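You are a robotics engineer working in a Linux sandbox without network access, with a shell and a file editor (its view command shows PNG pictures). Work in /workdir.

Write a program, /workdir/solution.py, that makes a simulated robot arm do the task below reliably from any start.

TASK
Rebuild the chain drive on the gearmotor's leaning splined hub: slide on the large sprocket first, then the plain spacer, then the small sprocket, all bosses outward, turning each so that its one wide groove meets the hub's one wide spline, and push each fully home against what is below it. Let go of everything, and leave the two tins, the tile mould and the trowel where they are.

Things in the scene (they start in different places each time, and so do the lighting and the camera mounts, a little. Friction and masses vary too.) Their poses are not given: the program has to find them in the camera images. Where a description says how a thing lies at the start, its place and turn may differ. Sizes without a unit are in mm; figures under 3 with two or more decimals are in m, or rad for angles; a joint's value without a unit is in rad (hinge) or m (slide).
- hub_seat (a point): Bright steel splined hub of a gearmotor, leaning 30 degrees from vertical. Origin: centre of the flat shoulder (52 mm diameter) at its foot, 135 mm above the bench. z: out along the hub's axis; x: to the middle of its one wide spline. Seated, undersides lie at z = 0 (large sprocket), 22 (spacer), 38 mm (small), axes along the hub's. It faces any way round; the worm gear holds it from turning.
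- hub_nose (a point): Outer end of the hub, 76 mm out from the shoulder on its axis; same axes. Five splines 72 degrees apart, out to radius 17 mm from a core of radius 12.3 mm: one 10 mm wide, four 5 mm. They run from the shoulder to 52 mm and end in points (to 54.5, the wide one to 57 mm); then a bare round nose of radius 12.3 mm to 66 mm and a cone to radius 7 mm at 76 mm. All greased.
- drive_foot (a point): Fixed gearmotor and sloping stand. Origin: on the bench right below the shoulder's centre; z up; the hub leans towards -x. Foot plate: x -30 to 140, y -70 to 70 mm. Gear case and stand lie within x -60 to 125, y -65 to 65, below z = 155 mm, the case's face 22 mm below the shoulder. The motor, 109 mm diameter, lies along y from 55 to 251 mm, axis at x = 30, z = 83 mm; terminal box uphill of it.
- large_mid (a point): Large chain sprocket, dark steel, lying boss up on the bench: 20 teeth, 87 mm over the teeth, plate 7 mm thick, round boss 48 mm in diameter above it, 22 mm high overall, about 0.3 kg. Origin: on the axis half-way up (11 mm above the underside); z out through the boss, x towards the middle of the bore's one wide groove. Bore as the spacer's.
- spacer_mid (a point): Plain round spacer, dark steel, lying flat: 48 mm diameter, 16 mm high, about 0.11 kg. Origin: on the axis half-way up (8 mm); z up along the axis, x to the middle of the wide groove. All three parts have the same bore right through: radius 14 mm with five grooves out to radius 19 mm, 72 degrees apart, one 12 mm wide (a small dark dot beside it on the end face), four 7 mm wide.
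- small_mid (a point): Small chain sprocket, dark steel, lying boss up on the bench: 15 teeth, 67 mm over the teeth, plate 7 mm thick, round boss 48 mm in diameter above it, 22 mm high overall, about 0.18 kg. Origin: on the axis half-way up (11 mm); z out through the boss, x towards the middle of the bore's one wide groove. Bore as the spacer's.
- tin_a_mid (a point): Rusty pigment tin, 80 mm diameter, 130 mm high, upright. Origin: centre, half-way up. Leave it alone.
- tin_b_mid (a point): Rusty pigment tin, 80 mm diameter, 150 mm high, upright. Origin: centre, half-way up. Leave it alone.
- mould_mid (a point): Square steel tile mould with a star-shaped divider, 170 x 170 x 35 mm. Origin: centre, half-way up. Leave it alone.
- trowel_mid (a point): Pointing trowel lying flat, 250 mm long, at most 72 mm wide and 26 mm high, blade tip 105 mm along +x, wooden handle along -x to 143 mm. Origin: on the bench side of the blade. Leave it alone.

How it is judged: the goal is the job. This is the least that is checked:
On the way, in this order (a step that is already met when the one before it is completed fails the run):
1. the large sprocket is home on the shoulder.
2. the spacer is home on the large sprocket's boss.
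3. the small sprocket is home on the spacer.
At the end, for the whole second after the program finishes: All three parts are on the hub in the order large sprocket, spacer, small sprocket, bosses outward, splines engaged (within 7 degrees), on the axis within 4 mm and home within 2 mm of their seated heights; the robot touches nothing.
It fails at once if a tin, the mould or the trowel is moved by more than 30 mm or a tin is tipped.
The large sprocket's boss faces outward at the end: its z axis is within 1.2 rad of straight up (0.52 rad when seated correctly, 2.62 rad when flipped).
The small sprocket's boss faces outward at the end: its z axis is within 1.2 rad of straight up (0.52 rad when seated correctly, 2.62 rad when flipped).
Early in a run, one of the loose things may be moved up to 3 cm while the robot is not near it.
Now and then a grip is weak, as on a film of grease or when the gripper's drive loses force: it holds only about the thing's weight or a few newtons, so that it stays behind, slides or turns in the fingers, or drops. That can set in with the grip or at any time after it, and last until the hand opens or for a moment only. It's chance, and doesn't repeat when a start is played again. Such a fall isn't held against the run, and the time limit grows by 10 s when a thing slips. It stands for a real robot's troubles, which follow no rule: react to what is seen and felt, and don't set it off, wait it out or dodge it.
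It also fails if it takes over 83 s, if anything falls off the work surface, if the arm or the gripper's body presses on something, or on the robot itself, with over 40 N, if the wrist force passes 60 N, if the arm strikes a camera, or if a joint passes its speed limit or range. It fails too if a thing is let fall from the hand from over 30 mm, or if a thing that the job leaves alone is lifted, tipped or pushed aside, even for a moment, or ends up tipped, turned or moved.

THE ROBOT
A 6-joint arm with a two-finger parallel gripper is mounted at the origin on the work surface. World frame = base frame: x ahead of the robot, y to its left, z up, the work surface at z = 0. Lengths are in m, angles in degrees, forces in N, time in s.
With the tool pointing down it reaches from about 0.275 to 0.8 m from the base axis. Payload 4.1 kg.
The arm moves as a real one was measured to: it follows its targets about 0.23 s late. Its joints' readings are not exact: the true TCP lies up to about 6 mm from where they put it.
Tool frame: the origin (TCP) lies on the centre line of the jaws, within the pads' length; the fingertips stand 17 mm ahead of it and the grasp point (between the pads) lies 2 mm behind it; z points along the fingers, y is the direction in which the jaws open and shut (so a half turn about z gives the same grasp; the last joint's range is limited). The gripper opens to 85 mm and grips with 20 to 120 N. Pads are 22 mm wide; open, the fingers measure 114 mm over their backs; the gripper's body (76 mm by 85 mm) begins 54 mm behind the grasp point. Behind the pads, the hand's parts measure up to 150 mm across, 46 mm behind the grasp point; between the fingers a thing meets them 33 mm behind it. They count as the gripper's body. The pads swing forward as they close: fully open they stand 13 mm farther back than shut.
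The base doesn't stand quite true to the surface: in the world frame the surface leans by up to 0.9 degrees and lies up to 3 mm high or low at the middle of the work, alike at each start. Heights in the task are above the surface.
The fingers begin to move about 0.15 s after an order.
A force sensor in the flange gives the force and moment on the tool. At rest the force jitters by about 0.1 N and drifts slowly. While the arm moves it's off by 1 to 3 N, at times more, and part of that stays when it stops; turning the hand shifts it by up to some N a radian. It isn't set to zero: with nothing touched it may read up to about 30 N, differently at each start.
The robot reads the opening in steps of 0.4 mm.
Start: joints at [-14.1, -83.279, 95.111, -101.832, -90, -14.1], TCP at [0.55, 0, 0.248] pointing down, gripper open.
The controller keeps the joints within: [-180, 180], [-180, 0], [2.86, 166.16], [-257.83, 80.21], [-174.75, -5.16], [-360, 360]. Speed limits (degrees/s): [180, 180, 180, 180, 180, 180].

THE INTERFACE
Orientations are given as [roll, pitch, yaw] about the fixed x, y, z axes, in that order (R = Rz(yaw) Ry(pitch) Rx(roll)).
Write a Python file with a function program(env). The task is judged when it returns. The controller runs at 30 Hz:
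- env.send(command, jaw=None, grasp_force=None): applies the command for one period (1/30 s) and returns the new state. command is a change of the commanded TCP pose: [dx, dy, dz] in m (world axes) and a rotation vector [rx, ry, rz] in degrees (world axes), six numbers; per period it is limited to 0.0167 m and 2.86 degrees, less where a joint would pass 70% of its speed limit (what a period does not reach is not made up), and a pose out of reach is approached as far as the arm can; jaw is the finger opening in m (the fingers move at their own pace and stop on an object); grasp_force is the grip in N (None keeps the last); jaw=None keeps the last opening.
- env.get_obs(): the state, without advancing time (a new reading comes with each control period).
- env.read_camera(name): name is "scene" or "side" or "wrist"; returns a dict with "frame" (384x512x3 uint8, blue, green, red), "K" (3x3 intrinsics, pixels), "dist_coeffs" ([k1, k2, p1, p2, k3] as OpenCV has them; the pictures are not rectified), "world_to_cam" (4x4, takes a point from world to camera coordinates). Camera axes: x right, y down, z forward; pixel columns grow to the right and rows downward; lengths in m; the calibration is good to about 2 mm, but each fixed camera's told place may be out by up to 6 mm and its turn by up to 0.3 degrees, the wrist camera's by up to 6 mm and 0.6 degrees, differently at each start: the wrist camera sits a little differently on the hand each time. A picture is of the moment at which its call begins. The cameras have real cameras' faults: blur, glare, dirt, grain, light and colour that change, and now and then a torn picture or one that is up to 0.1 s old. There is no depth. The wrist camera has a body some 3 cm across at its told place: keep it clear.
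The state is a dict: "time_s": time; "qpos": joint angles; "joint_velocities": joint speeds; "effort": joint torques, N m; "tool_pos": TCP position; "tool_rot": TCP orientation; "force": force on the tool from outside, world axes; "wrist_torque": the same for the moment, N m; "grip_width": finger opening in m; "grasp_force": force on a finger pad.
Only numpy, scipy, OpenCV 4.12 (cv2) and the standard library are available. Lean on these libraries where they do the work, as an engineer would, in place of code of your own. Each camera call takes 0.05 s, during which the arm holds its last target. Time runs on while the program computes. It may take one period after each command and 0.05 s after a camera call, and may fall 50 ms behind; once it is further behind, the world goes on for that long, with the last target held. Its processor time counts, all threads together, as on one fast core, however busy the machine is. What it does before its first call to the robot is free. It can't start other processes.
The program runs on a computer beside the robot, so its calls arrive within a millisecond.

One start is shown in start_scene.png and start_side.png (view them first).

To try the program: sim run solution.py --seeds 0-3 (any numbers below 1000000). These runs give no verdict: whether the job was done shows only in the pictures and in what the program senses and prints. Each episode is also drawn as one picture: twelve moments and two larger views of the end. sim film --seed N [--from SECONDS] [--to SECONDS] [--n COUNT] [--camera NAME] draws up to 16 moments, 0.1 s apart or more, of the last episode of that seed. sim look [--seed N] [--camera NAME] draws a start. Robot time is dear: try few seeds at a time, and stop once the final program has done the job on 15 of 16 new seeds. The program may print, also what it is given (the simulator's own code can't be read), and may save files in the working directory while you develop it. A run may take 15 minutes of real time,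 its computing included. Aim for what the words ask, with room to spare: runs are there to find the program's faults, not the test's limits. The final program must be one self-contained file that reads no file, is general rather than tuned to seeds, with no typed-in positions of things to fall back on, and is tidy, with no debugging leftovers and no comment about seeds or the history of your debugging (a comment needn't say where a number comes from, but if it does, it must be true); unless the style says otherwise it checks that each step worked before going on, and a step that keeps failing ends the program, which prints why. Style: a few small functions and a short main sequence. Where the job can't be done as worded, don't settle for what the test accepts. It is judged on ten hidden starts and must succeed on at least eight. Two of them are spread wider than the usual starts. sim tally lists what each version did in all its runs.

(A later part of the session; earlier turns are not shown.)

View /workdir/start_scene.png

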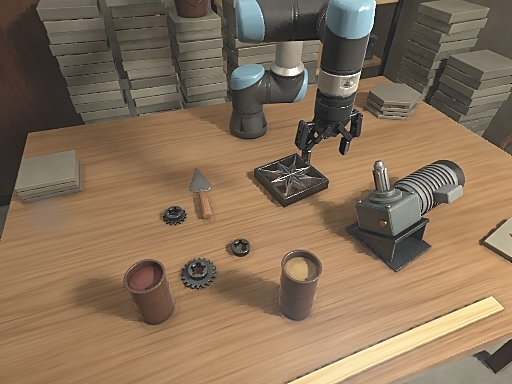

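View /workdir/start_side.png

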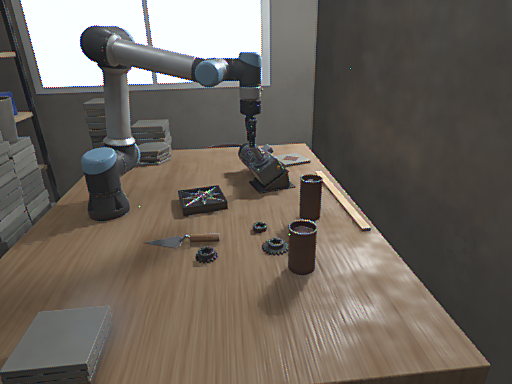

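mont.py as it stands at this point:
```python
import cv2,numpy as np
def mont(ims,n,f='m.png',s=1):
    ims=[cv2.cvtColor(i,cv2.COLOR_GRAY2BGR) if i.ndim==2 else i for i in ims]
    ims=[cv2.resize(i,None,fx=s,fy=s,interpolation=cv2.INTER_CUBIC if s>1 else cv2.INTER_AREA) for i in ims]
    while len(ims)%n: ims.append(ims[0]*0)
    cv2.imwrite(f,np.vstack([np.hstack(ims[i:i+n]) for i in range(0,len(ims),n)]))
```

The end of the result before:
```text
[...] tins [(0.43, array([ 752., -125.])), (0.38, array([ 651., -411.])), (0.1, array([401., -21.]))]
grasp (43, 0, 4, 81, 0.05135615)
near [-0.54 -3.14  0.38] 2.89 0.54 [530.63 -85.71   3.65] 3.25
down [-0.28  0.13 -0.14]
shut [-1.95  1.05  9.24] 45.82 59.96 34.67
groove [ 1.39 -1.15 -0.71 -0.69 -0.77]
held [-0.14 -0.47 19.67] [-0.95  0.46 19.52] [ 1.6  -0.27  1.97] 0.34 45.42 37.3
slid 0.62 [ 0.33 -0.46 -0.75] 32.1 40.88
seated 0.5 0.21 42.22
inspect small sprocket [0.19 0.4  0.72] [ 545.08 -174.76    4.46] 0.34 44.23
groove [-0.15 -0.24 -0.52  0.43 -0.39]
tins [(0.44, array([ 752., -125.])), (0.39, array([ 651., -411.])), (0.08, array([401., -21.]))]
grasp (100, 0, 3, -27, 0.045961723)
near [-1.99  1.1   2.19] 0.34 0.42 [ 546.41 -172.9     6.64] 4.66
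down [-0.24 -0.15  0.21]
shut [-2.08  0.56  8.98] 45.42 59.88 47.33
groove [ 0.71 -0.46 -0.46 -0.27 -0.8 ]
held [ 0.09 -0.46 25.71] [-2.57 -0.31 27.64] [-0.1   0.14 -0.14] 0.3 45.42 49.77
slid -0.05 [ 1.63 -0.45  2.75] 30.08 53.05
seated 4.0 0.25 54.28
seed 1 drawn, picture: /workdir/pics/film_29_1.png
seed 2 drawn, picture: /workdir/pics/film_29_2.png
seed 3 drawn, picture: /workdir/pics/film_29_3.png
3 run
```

```bash
cd /workdir; cat > an.py <<'E'
import sys,pickle
exec(open('dev.py').read());from mont import *
np.set_printoptions(precision=2,suppress=True,linewidth=170,legacy='1.25',threshold=99999)
def load(i): return pickle.load(open(f'd/r_{i}.pkl','rb'))
def tool(o):
    T=np.eye(4);T[:3,:3]=Rotation.from_euler('xyz',o['tool_rot'],degrees=True).as_matrix();T[:3,3]=o['tool_pos']*1000;return T
def crop(c,e,T,txt='',w=200,s=2.4):
    v=View(c,c['mount']);im=cv2.resize(np.uint8(255*(v.image/255)**.7),None,fx=s,fy=s,interpolation=cv2.INTER_CUBIC)
    U=v.project(e,T)[0]
    for u in U: cv2.circle(im,tuple(np.int32(np.round(((u+.5)*s-.5)*4))),2,(0,0,255),-1,cv2.LINE_AA,2)
    m=(U.min(0)+U.max(0))/2*s;im=cv2.getRectSubPix(im,(int(w*s),)*2,(int(m[0]),int(m[1])));cv2.putText(im,txt,(4,16),0,.6,(255,0,0),2);return im
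def fits(seeds,tags,f='m.png',n=3):
    ims=[]
    for i in seeds:
        S,L,F,TR=load(i);last={}
        for sg,p,r in F: last[sg[0][0]]=(sg[0][1],r)
        for k,c in enumerate(S):
            if c['tag'] in tags and c['name']=='wrist': ims.append(crop(c,*last.get(k,(circle(1,30),tool(c['obs']))),f"{i} {c['tag']}"))
    mont(ims,n,f)
E
python3 -c "
from an import *
fits([1,2,3],['present']);fits([1,2,3],['let_go'],'m2.png')
for i,seat,st in((1,0,4),(3,0,7),(2,0,10),(1,22,3)):
  T=np.array(load(i)[3]);print(i);print(T[T[:,1]==seat][::st][:,[0,2,3,4,5,6,7,8,9,10]])"
```

View /workdir/m.png

View /workdir/m2.png

View /workdir/pics/film_29_1.png

```text
1
[[ 16.74  81.    80.83   0.07   0.18   0.09   0.1    0.     0.     0.  ]
 [ 16.88  77.67  80.51  -0.03  -0.14   0.46   0.11   0.     0.     0.  ]
 [ 17.01  74.33  78.79   0.26  -0.2   -0.89   0.2    0.     0.     0.  ]
 [ 17.14  71.    76.04  -0.17   0.07   0.56  -0.13   0.     0.     0.  ]
 [ 17.27  67.67  72.92   0.22  -0.2   -0.54   0.17   0.     0.     0.  ]
 [ 17.41  64.33  69.64   0.19  -0.52  -0.87  -0.31   0.     0.     0.  ]
 [ 17.54  61.    66.34  -0.09   0.23   0.3   -0.16   0.     0.     0.  ]
 [ 17.68  58.03  63.03  -0.01  -0.23   0.32  -0.17   0.     0.     0.  ]
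 [ 17.81  56.17  59.91   0.09   0.26   0.99   0.01   0.     0.     0.  ]
 [ 17.94  54.3   57.48   0.2    0.2    1.    -0.23   0.     0.     0.  ]
 [ 18.07  52.43  55.4    0.06   0.45  -0.24   0.02   0.     0.     0.  ]
 [ 18.21  50.57  53.49   0.41  -0.17  -0.4   -0.11   0.     0.     0.  ]
 [ 18.34  46.97  51.58   0.46   0.21   0.08   0.07   0.     0.     0.  ]
 [ 18.48  41.63  48.78   0.2   -0.17  -0.52   0.42   0.     0.     0.  ]
 [ 18.61  36.3   44.45   0.09   0.29   1.29  -0.31   0.     0.     0.  ]
 [ 18.74  30.97  39.53   0.43  -0.46  -2.42   0.04   0.     0.    -0.01]
 [ 18.88  25.63  34.31   0.45  -0.18   0.34   0.31   0.     0.    -0.01]
 [ 19.01  20.3   29.03   0.24  -0.41  -1.42  -0.08   0.     0.    -0.01]
 [ 19.14  14.97  23.7    0.5   -0.56   1.26  -0.07   0.     0.    -0.01]
 [ 19.27   9.63  18.38   0.91   0.08   0.51  -0.77   0.     0.    -0.01]
 [ 19.41   4.3   13.05   0.67  -0.42  -0.99  -0.25   0.     0.    -0.01]
 [ 19.54   2.17   7.79   0.44  -0.77   0.66  -0.35   0.     0.    -0.01]
 [ 19.68   1.1    4.11  -0.17  -0.43  -0.1    0.45   0.     0.    -0.01]
 [ 19.81   2.4    3.09 -10.01 -13.27  14.06  40.79  -0.18  -0.28   0.29]
 [ 19.94   3.75   3.2   -6.85  -9.24  10.04  29.82  -0.52  -0.76   0.79]
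 [ 20.07   4.03   3.51   0.66   0.25  -2.49   5.14  -0.55  -0.83   0.84]
 [ 20.21   2.04   3.53   0.4    0.45  -2.02   4.2   -0.55  -0.83   0.84]
 [ 20.34   1.99   3.29  -2.13  -2.25   2.29  18.98  -0.55  -0.83   0.85]
 [ 20.48   2.39   3.2   -2.55  -2.92   0.72  24.1   -0.57  -0.87   0.85]
 [ 20.61   2.9    3.24  -1.15  -1.65  -1.11  20.21  -0.58  -0.89   0.85]
 [ 20.74   3.05   3.38   1.91   1.62  -2.82  11.54  -0.58  -0.89   0.84]
 [ 20.88   2.87   3.41   1.65   0.91  -3.01   9.62  -0.58  -0.89   0.76]
 [ 21.01   2.65   3.39   1.25   0.75  -0.95  10.93  -0.58  -0.89   0.75]
 [ 21.14   2.56   3.34   0.27  -0.67   2.01  14.67  -0.58  -0.89   0.75]
 [ 21.27   2.66   3.3   -0.65  -1.2    3.79  17.02  -0.58  -0.89   0.82]
 [ 21.41   2.81   3.32  -0.44  -1.04   2.59  15.95  -0.58  -0.89   0.91]
 [ 21.54   2.87   3.35   0.38   0.05  -2.12  13.47  -0.58  -0.89   0.91]]
3
[[ 18.32  81.    80.91  -0.11   0.01  -0.05   0.03   0.     0.     0.  ]
 [ 18.55  75.17  79.49  -0.28  -0.19   0.41  -0.39   0.     0.     0.  ]
 [ 18.78  69.33  74.64   0.05  -0.71  -0.14  -0.26   0.     0.     0.  ]
 [ 19.02  63.5   68.94  -0.96  -3.63  -0.37   0.8    0.    -0.02   0.  ]
 [ 19.25  58.03  63.05  -1.27  -4.17   0.03   1.67   0.    -0.19   0.  ]
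 [ 19.48  54.77  58.11  -1.11  -4.51  -0.11   0.7    0.    -0.4    0.  ]
 [ 19.72  51.5   54.51  -2.49  -4.1    0.5    1.21  -0.02  -0.58   0.  ]
 [ 19.95  45.63  51.17  -2.76  -4.28   1.16   1.57  -0.07  -0.73   0.  ]
 [ 20.18  36.3   44.63  -2.27  -3.23   4.27   1.14  -0.11  -0.89   0.06]
 [ 20.42  26.97  35.79  -3.13  -4.13   8.4    0.78  -0.19  -1.09   0.47]
 [ 20.65  17.63  26.57  -2.86  -2.61   5.05   0.85  -0.29  -1.17   0.86]
 [ 20.88   8.3   17.26  -3.15  -1.49   0.24   0.59  -0.33  -1.19   0.95]
 [ 21.12   2.17   8.05  -3.09  -1.45   1.28   0.57  -0.4   -1.19   0.95]
 [ 21.35   4.06   4.12   9.71 -19.68   6.71  62.25  -0.24  -1.78   1.15]
 [ 21.58   6.1    4.98  -2.37   0.51  -0.42   1.87  -0.06  -2.27   1.23]
 [ 21.82   3.14   4.43   1.59  -6.32  -4.65  32.66  -0.17  -2.35   1.18]
 [ 22.05   5.12   4.63  -1.02   1.33   2.7   15.8   -0.1   -2.61   1.16]
 [ 22.28   1.99   4.93  -3.92   1.02   5.67   3.79  -0.18  -2.61   1.31]
 [ 22.52   4.53   4.45   2.16  -5.31  -4.72  30.6   -0.15  -2.93   1.14]
 [ 22.75   4.73   4.88  -3.61   2.98   5.36   2.55  -0.18  -2.93   1.22]
 [ 22.98   3.72   4.33   3.25  -7.05  -3.56  39.31  -0.22  -3.04   1.25]
 [ 23.22   5.05   4.75  -1.43   1.6    2.26   8.77  -0.19  -3.18   1.13]
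 [ 23.45   3.29   4.56  -0.61  -2.29  -3.89  21.47  -0.3   -3.     1.22]
 [ 23.68   4.92   4.58   0.37  -1.14  -0.87  19.22  -0.23  -3.27   1.14]
 [ 23.92   1.88   4.93  -3.42   4.91   2.42   2.85  -0.3   -3.1    1.22]
 [ 24.15   4.61   4.43   2.76  -5.14  -2.91  31.    -0.23  -3.37   1.15]
 [ 24.38   2.31   4.97  -3.88   6.16   2.55  -0.3   -0.28  -3.25   1.16]
 [ 24.62   4.21   4.4    3.36  -6.15  -2.57  34.55  -0.25  -3.37   1.08]
 [ 24.85   4.78   4.88  -2.93   5.8    3.86   1.55  -0.25  -3.34   1.13]
 [ 25.08   3.67   4.31   4.04  -7.88  -4.66  39.84  -0.29  -3.29   1.08]
 [ 25.32   5.06   4.77  -1.88   3.39   4.06   7.18  -0.24  -3.46   1.04]
 [ 25.55   3.39   4.45   1.29  -3.99  -3.94  30.31  -0.33  -3.24   1.07]
 [ 25.78   4.9    4.63  -0.32   0.59   0.53  15.23  -0.27  -3.43   0.93]
 [ 26.02   1.54   4.73  -2.45   2.65  -1.05  10.16  -0.35  -3.18   1.01]
 [ 26.25   4.87   4.5    1.54  -3.1   -1.58  25.39  -0.25  -3.48   0.89]
 [ 26.48   2.04   5.    -3.98   6.75   2.65   0.59  -0.33  -3.25   0.97]
 [ 26.72   4.43   4.44   2.29  -4.76  -4.35  30.25  -0.31  -3.42   0.8 ]
 [ 26.95   3.4    4.92  -3.61   6.76   3.97   0.2   -0.34  -3.28   0.87]
 [ 27.18   4.03   4.3    4.55  -7.04  -4.55  39.07  -0.31  -3.34   0.8 ]
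 [ 27.42   5.     4.88  -2.66   5.45   3.85   2.44  -0.29  -3.38   0.82]
 [ 27.65   3.57   4.37   3.4   -5.75  -4.71  34.49  -0.33  -3.25   0.86]
 [ 27.88   4.89   4.71  -0.92   2.41  -0.1   10.75  -0.28  -3.4    0.61]
 [ 28.12   3.24   4.54   0.38  -1.57  -1.15  23.7   -0.34  -3.15   0.83]]
2
[[20.14 81.   81.54  0.12  0.    0.2   0.03  0.    0.    0.  ]
 [20.48 72.67 78.2   0.46 -0.3   0.47  0.34  0.    0.    0.  ]
 [20.81 64.33 70.34 -0.18  0.04  0.63  0.47  0.    0.    0.  ]
 [21.14 57.1  61.85 -5.01 -0.07  3.    1.64 -0.19  0.    0.03]
 [21.48 52.43 55.91 -6.68 -0.9   2.    5.3  -0.58  0.    0.04]
 [21.81 54.29 54.86 -6.38  0.68  1.58  9.72 -1.41  0.    0.27]
 [22.14 53.61 54.73 -3.43  0.79  3.65 10.2  -1.66  0.    0.33]
 [22.48 53.4  54.4  -4.29  1.66  4.03 14.28 -1.88  0.    0.56]
 [22.81 53.39 54.34 -2.87  1.62  1.45 13.17 -2.09  0.    0.64]]
1
[[ 34.58  81.    81.06  -0.01  -0.01  -0.43   0.19   0.     0.     0.  ]
 [ 34.67  78.5   80.92  -0.05  -0.22  -0.09   0.33   0.     0.     0.  ]
 [ 34.77  76.    80.07   0.09  -0.42   0.69  -0.17   0.     0.     0.  ]
 [ 34.88  73.5   78.39   0.52  -0.08  -0.07  -0.62   0.     0.     0.  ]
 [ 34.98  71.    76.26   0.31  -0.01   0.11   0.29   0.     0.     0.  ]
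 [ 35.08  68.5   73.96  -0.02  -0.09   2.42  -0.41   0.     0.     0.01]
 [ 35.17  66.    71.51   0.21  -0.09   0.08  -0.13   0.     0.     0.01]
 [ 35.27  63.5   69.03  -0.29  -0.11   0.99  -0.41   0.     0.     0.01]
 [ 35.38  61.    66.53  -0.72   0.19   1.52  -0.38   0.     0.     0.01]
 [ 35.48  58.5   64.04  -0.64   0.44   1.02   0.27   0.     0.     0.01]
 [ 35.58  57.1   61.56  -0.87  -0.19   0.55  -0.26   0.     0.     0.01]
 [ 35.67  55.7   59.42  -0.83   0.14  -0.33  -0.23   0.     0.     0.01]
 [ 35.77  54.3   57.65  -1.21   0.18   0.8    0.01   0.     0.     0.01]
 [ 35.88  52.9   56.07  -1.46   0.19  -0.17   0.04   0.     0.     0.01]
 [ 35.98  51.5   54.6   -1.34   0.25  -0.42   0.26   0.     0.     0.01]
 [ 36.08  50.1   53.16  -1.32   0.15  -0.92  -0.03   0.     0.     0.01]
 [ 36.17  46.97  51.73  -1.65  -0.3   -0.56   0.1    0.     0.     0.01]
 [ 36.27  42.97  49.81  -1.92   0.    -0.09   0.2   -0.     0.     0.01]
 [ 36.38  38.97  46.93  -1.2    0.08  -1.55   0.54  -0.     0.     0.01]
 [ 36.48  34.97  43.47  -1.73   0.01   0.06   0.02  -0.     0.     0.  ]
 [ 36.58  30.97  39.69  -1.87   0.5    1.84   0.2   -0.01   0.     0.  ]
 [ 36.67  26.97  35.78  -1.63   0.34   0.43   0.58  -0.01   0.     0.  ]
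 [ 36.77  24.03  31.85  -1.71   0.87  -0.21  -0.6   -0.01   0.     0.  ]
 [ 36.88  23.23  28.2   -1.83   0.37   1.27   0.11  -0.01   0.     0.  ]
 [ 36.98  22.43  25.64  -1.78   0.63   1.66   0.39  -0.01   0.     0.01]
 [ 37.08  21.63  24.12  -5.1   -1.92  -2.21  14.95  -0.05   0.     0.  ]
 [ 37.17  22.92  23.8  -11.31  -6.8   -5.26  32.12  -0.33  -0.11  -0.07]
 [ 37.27  23.65  23.83 -10.37  -6.73  -3.4   29.76  -0.66  -0.3   -0.16]]
```

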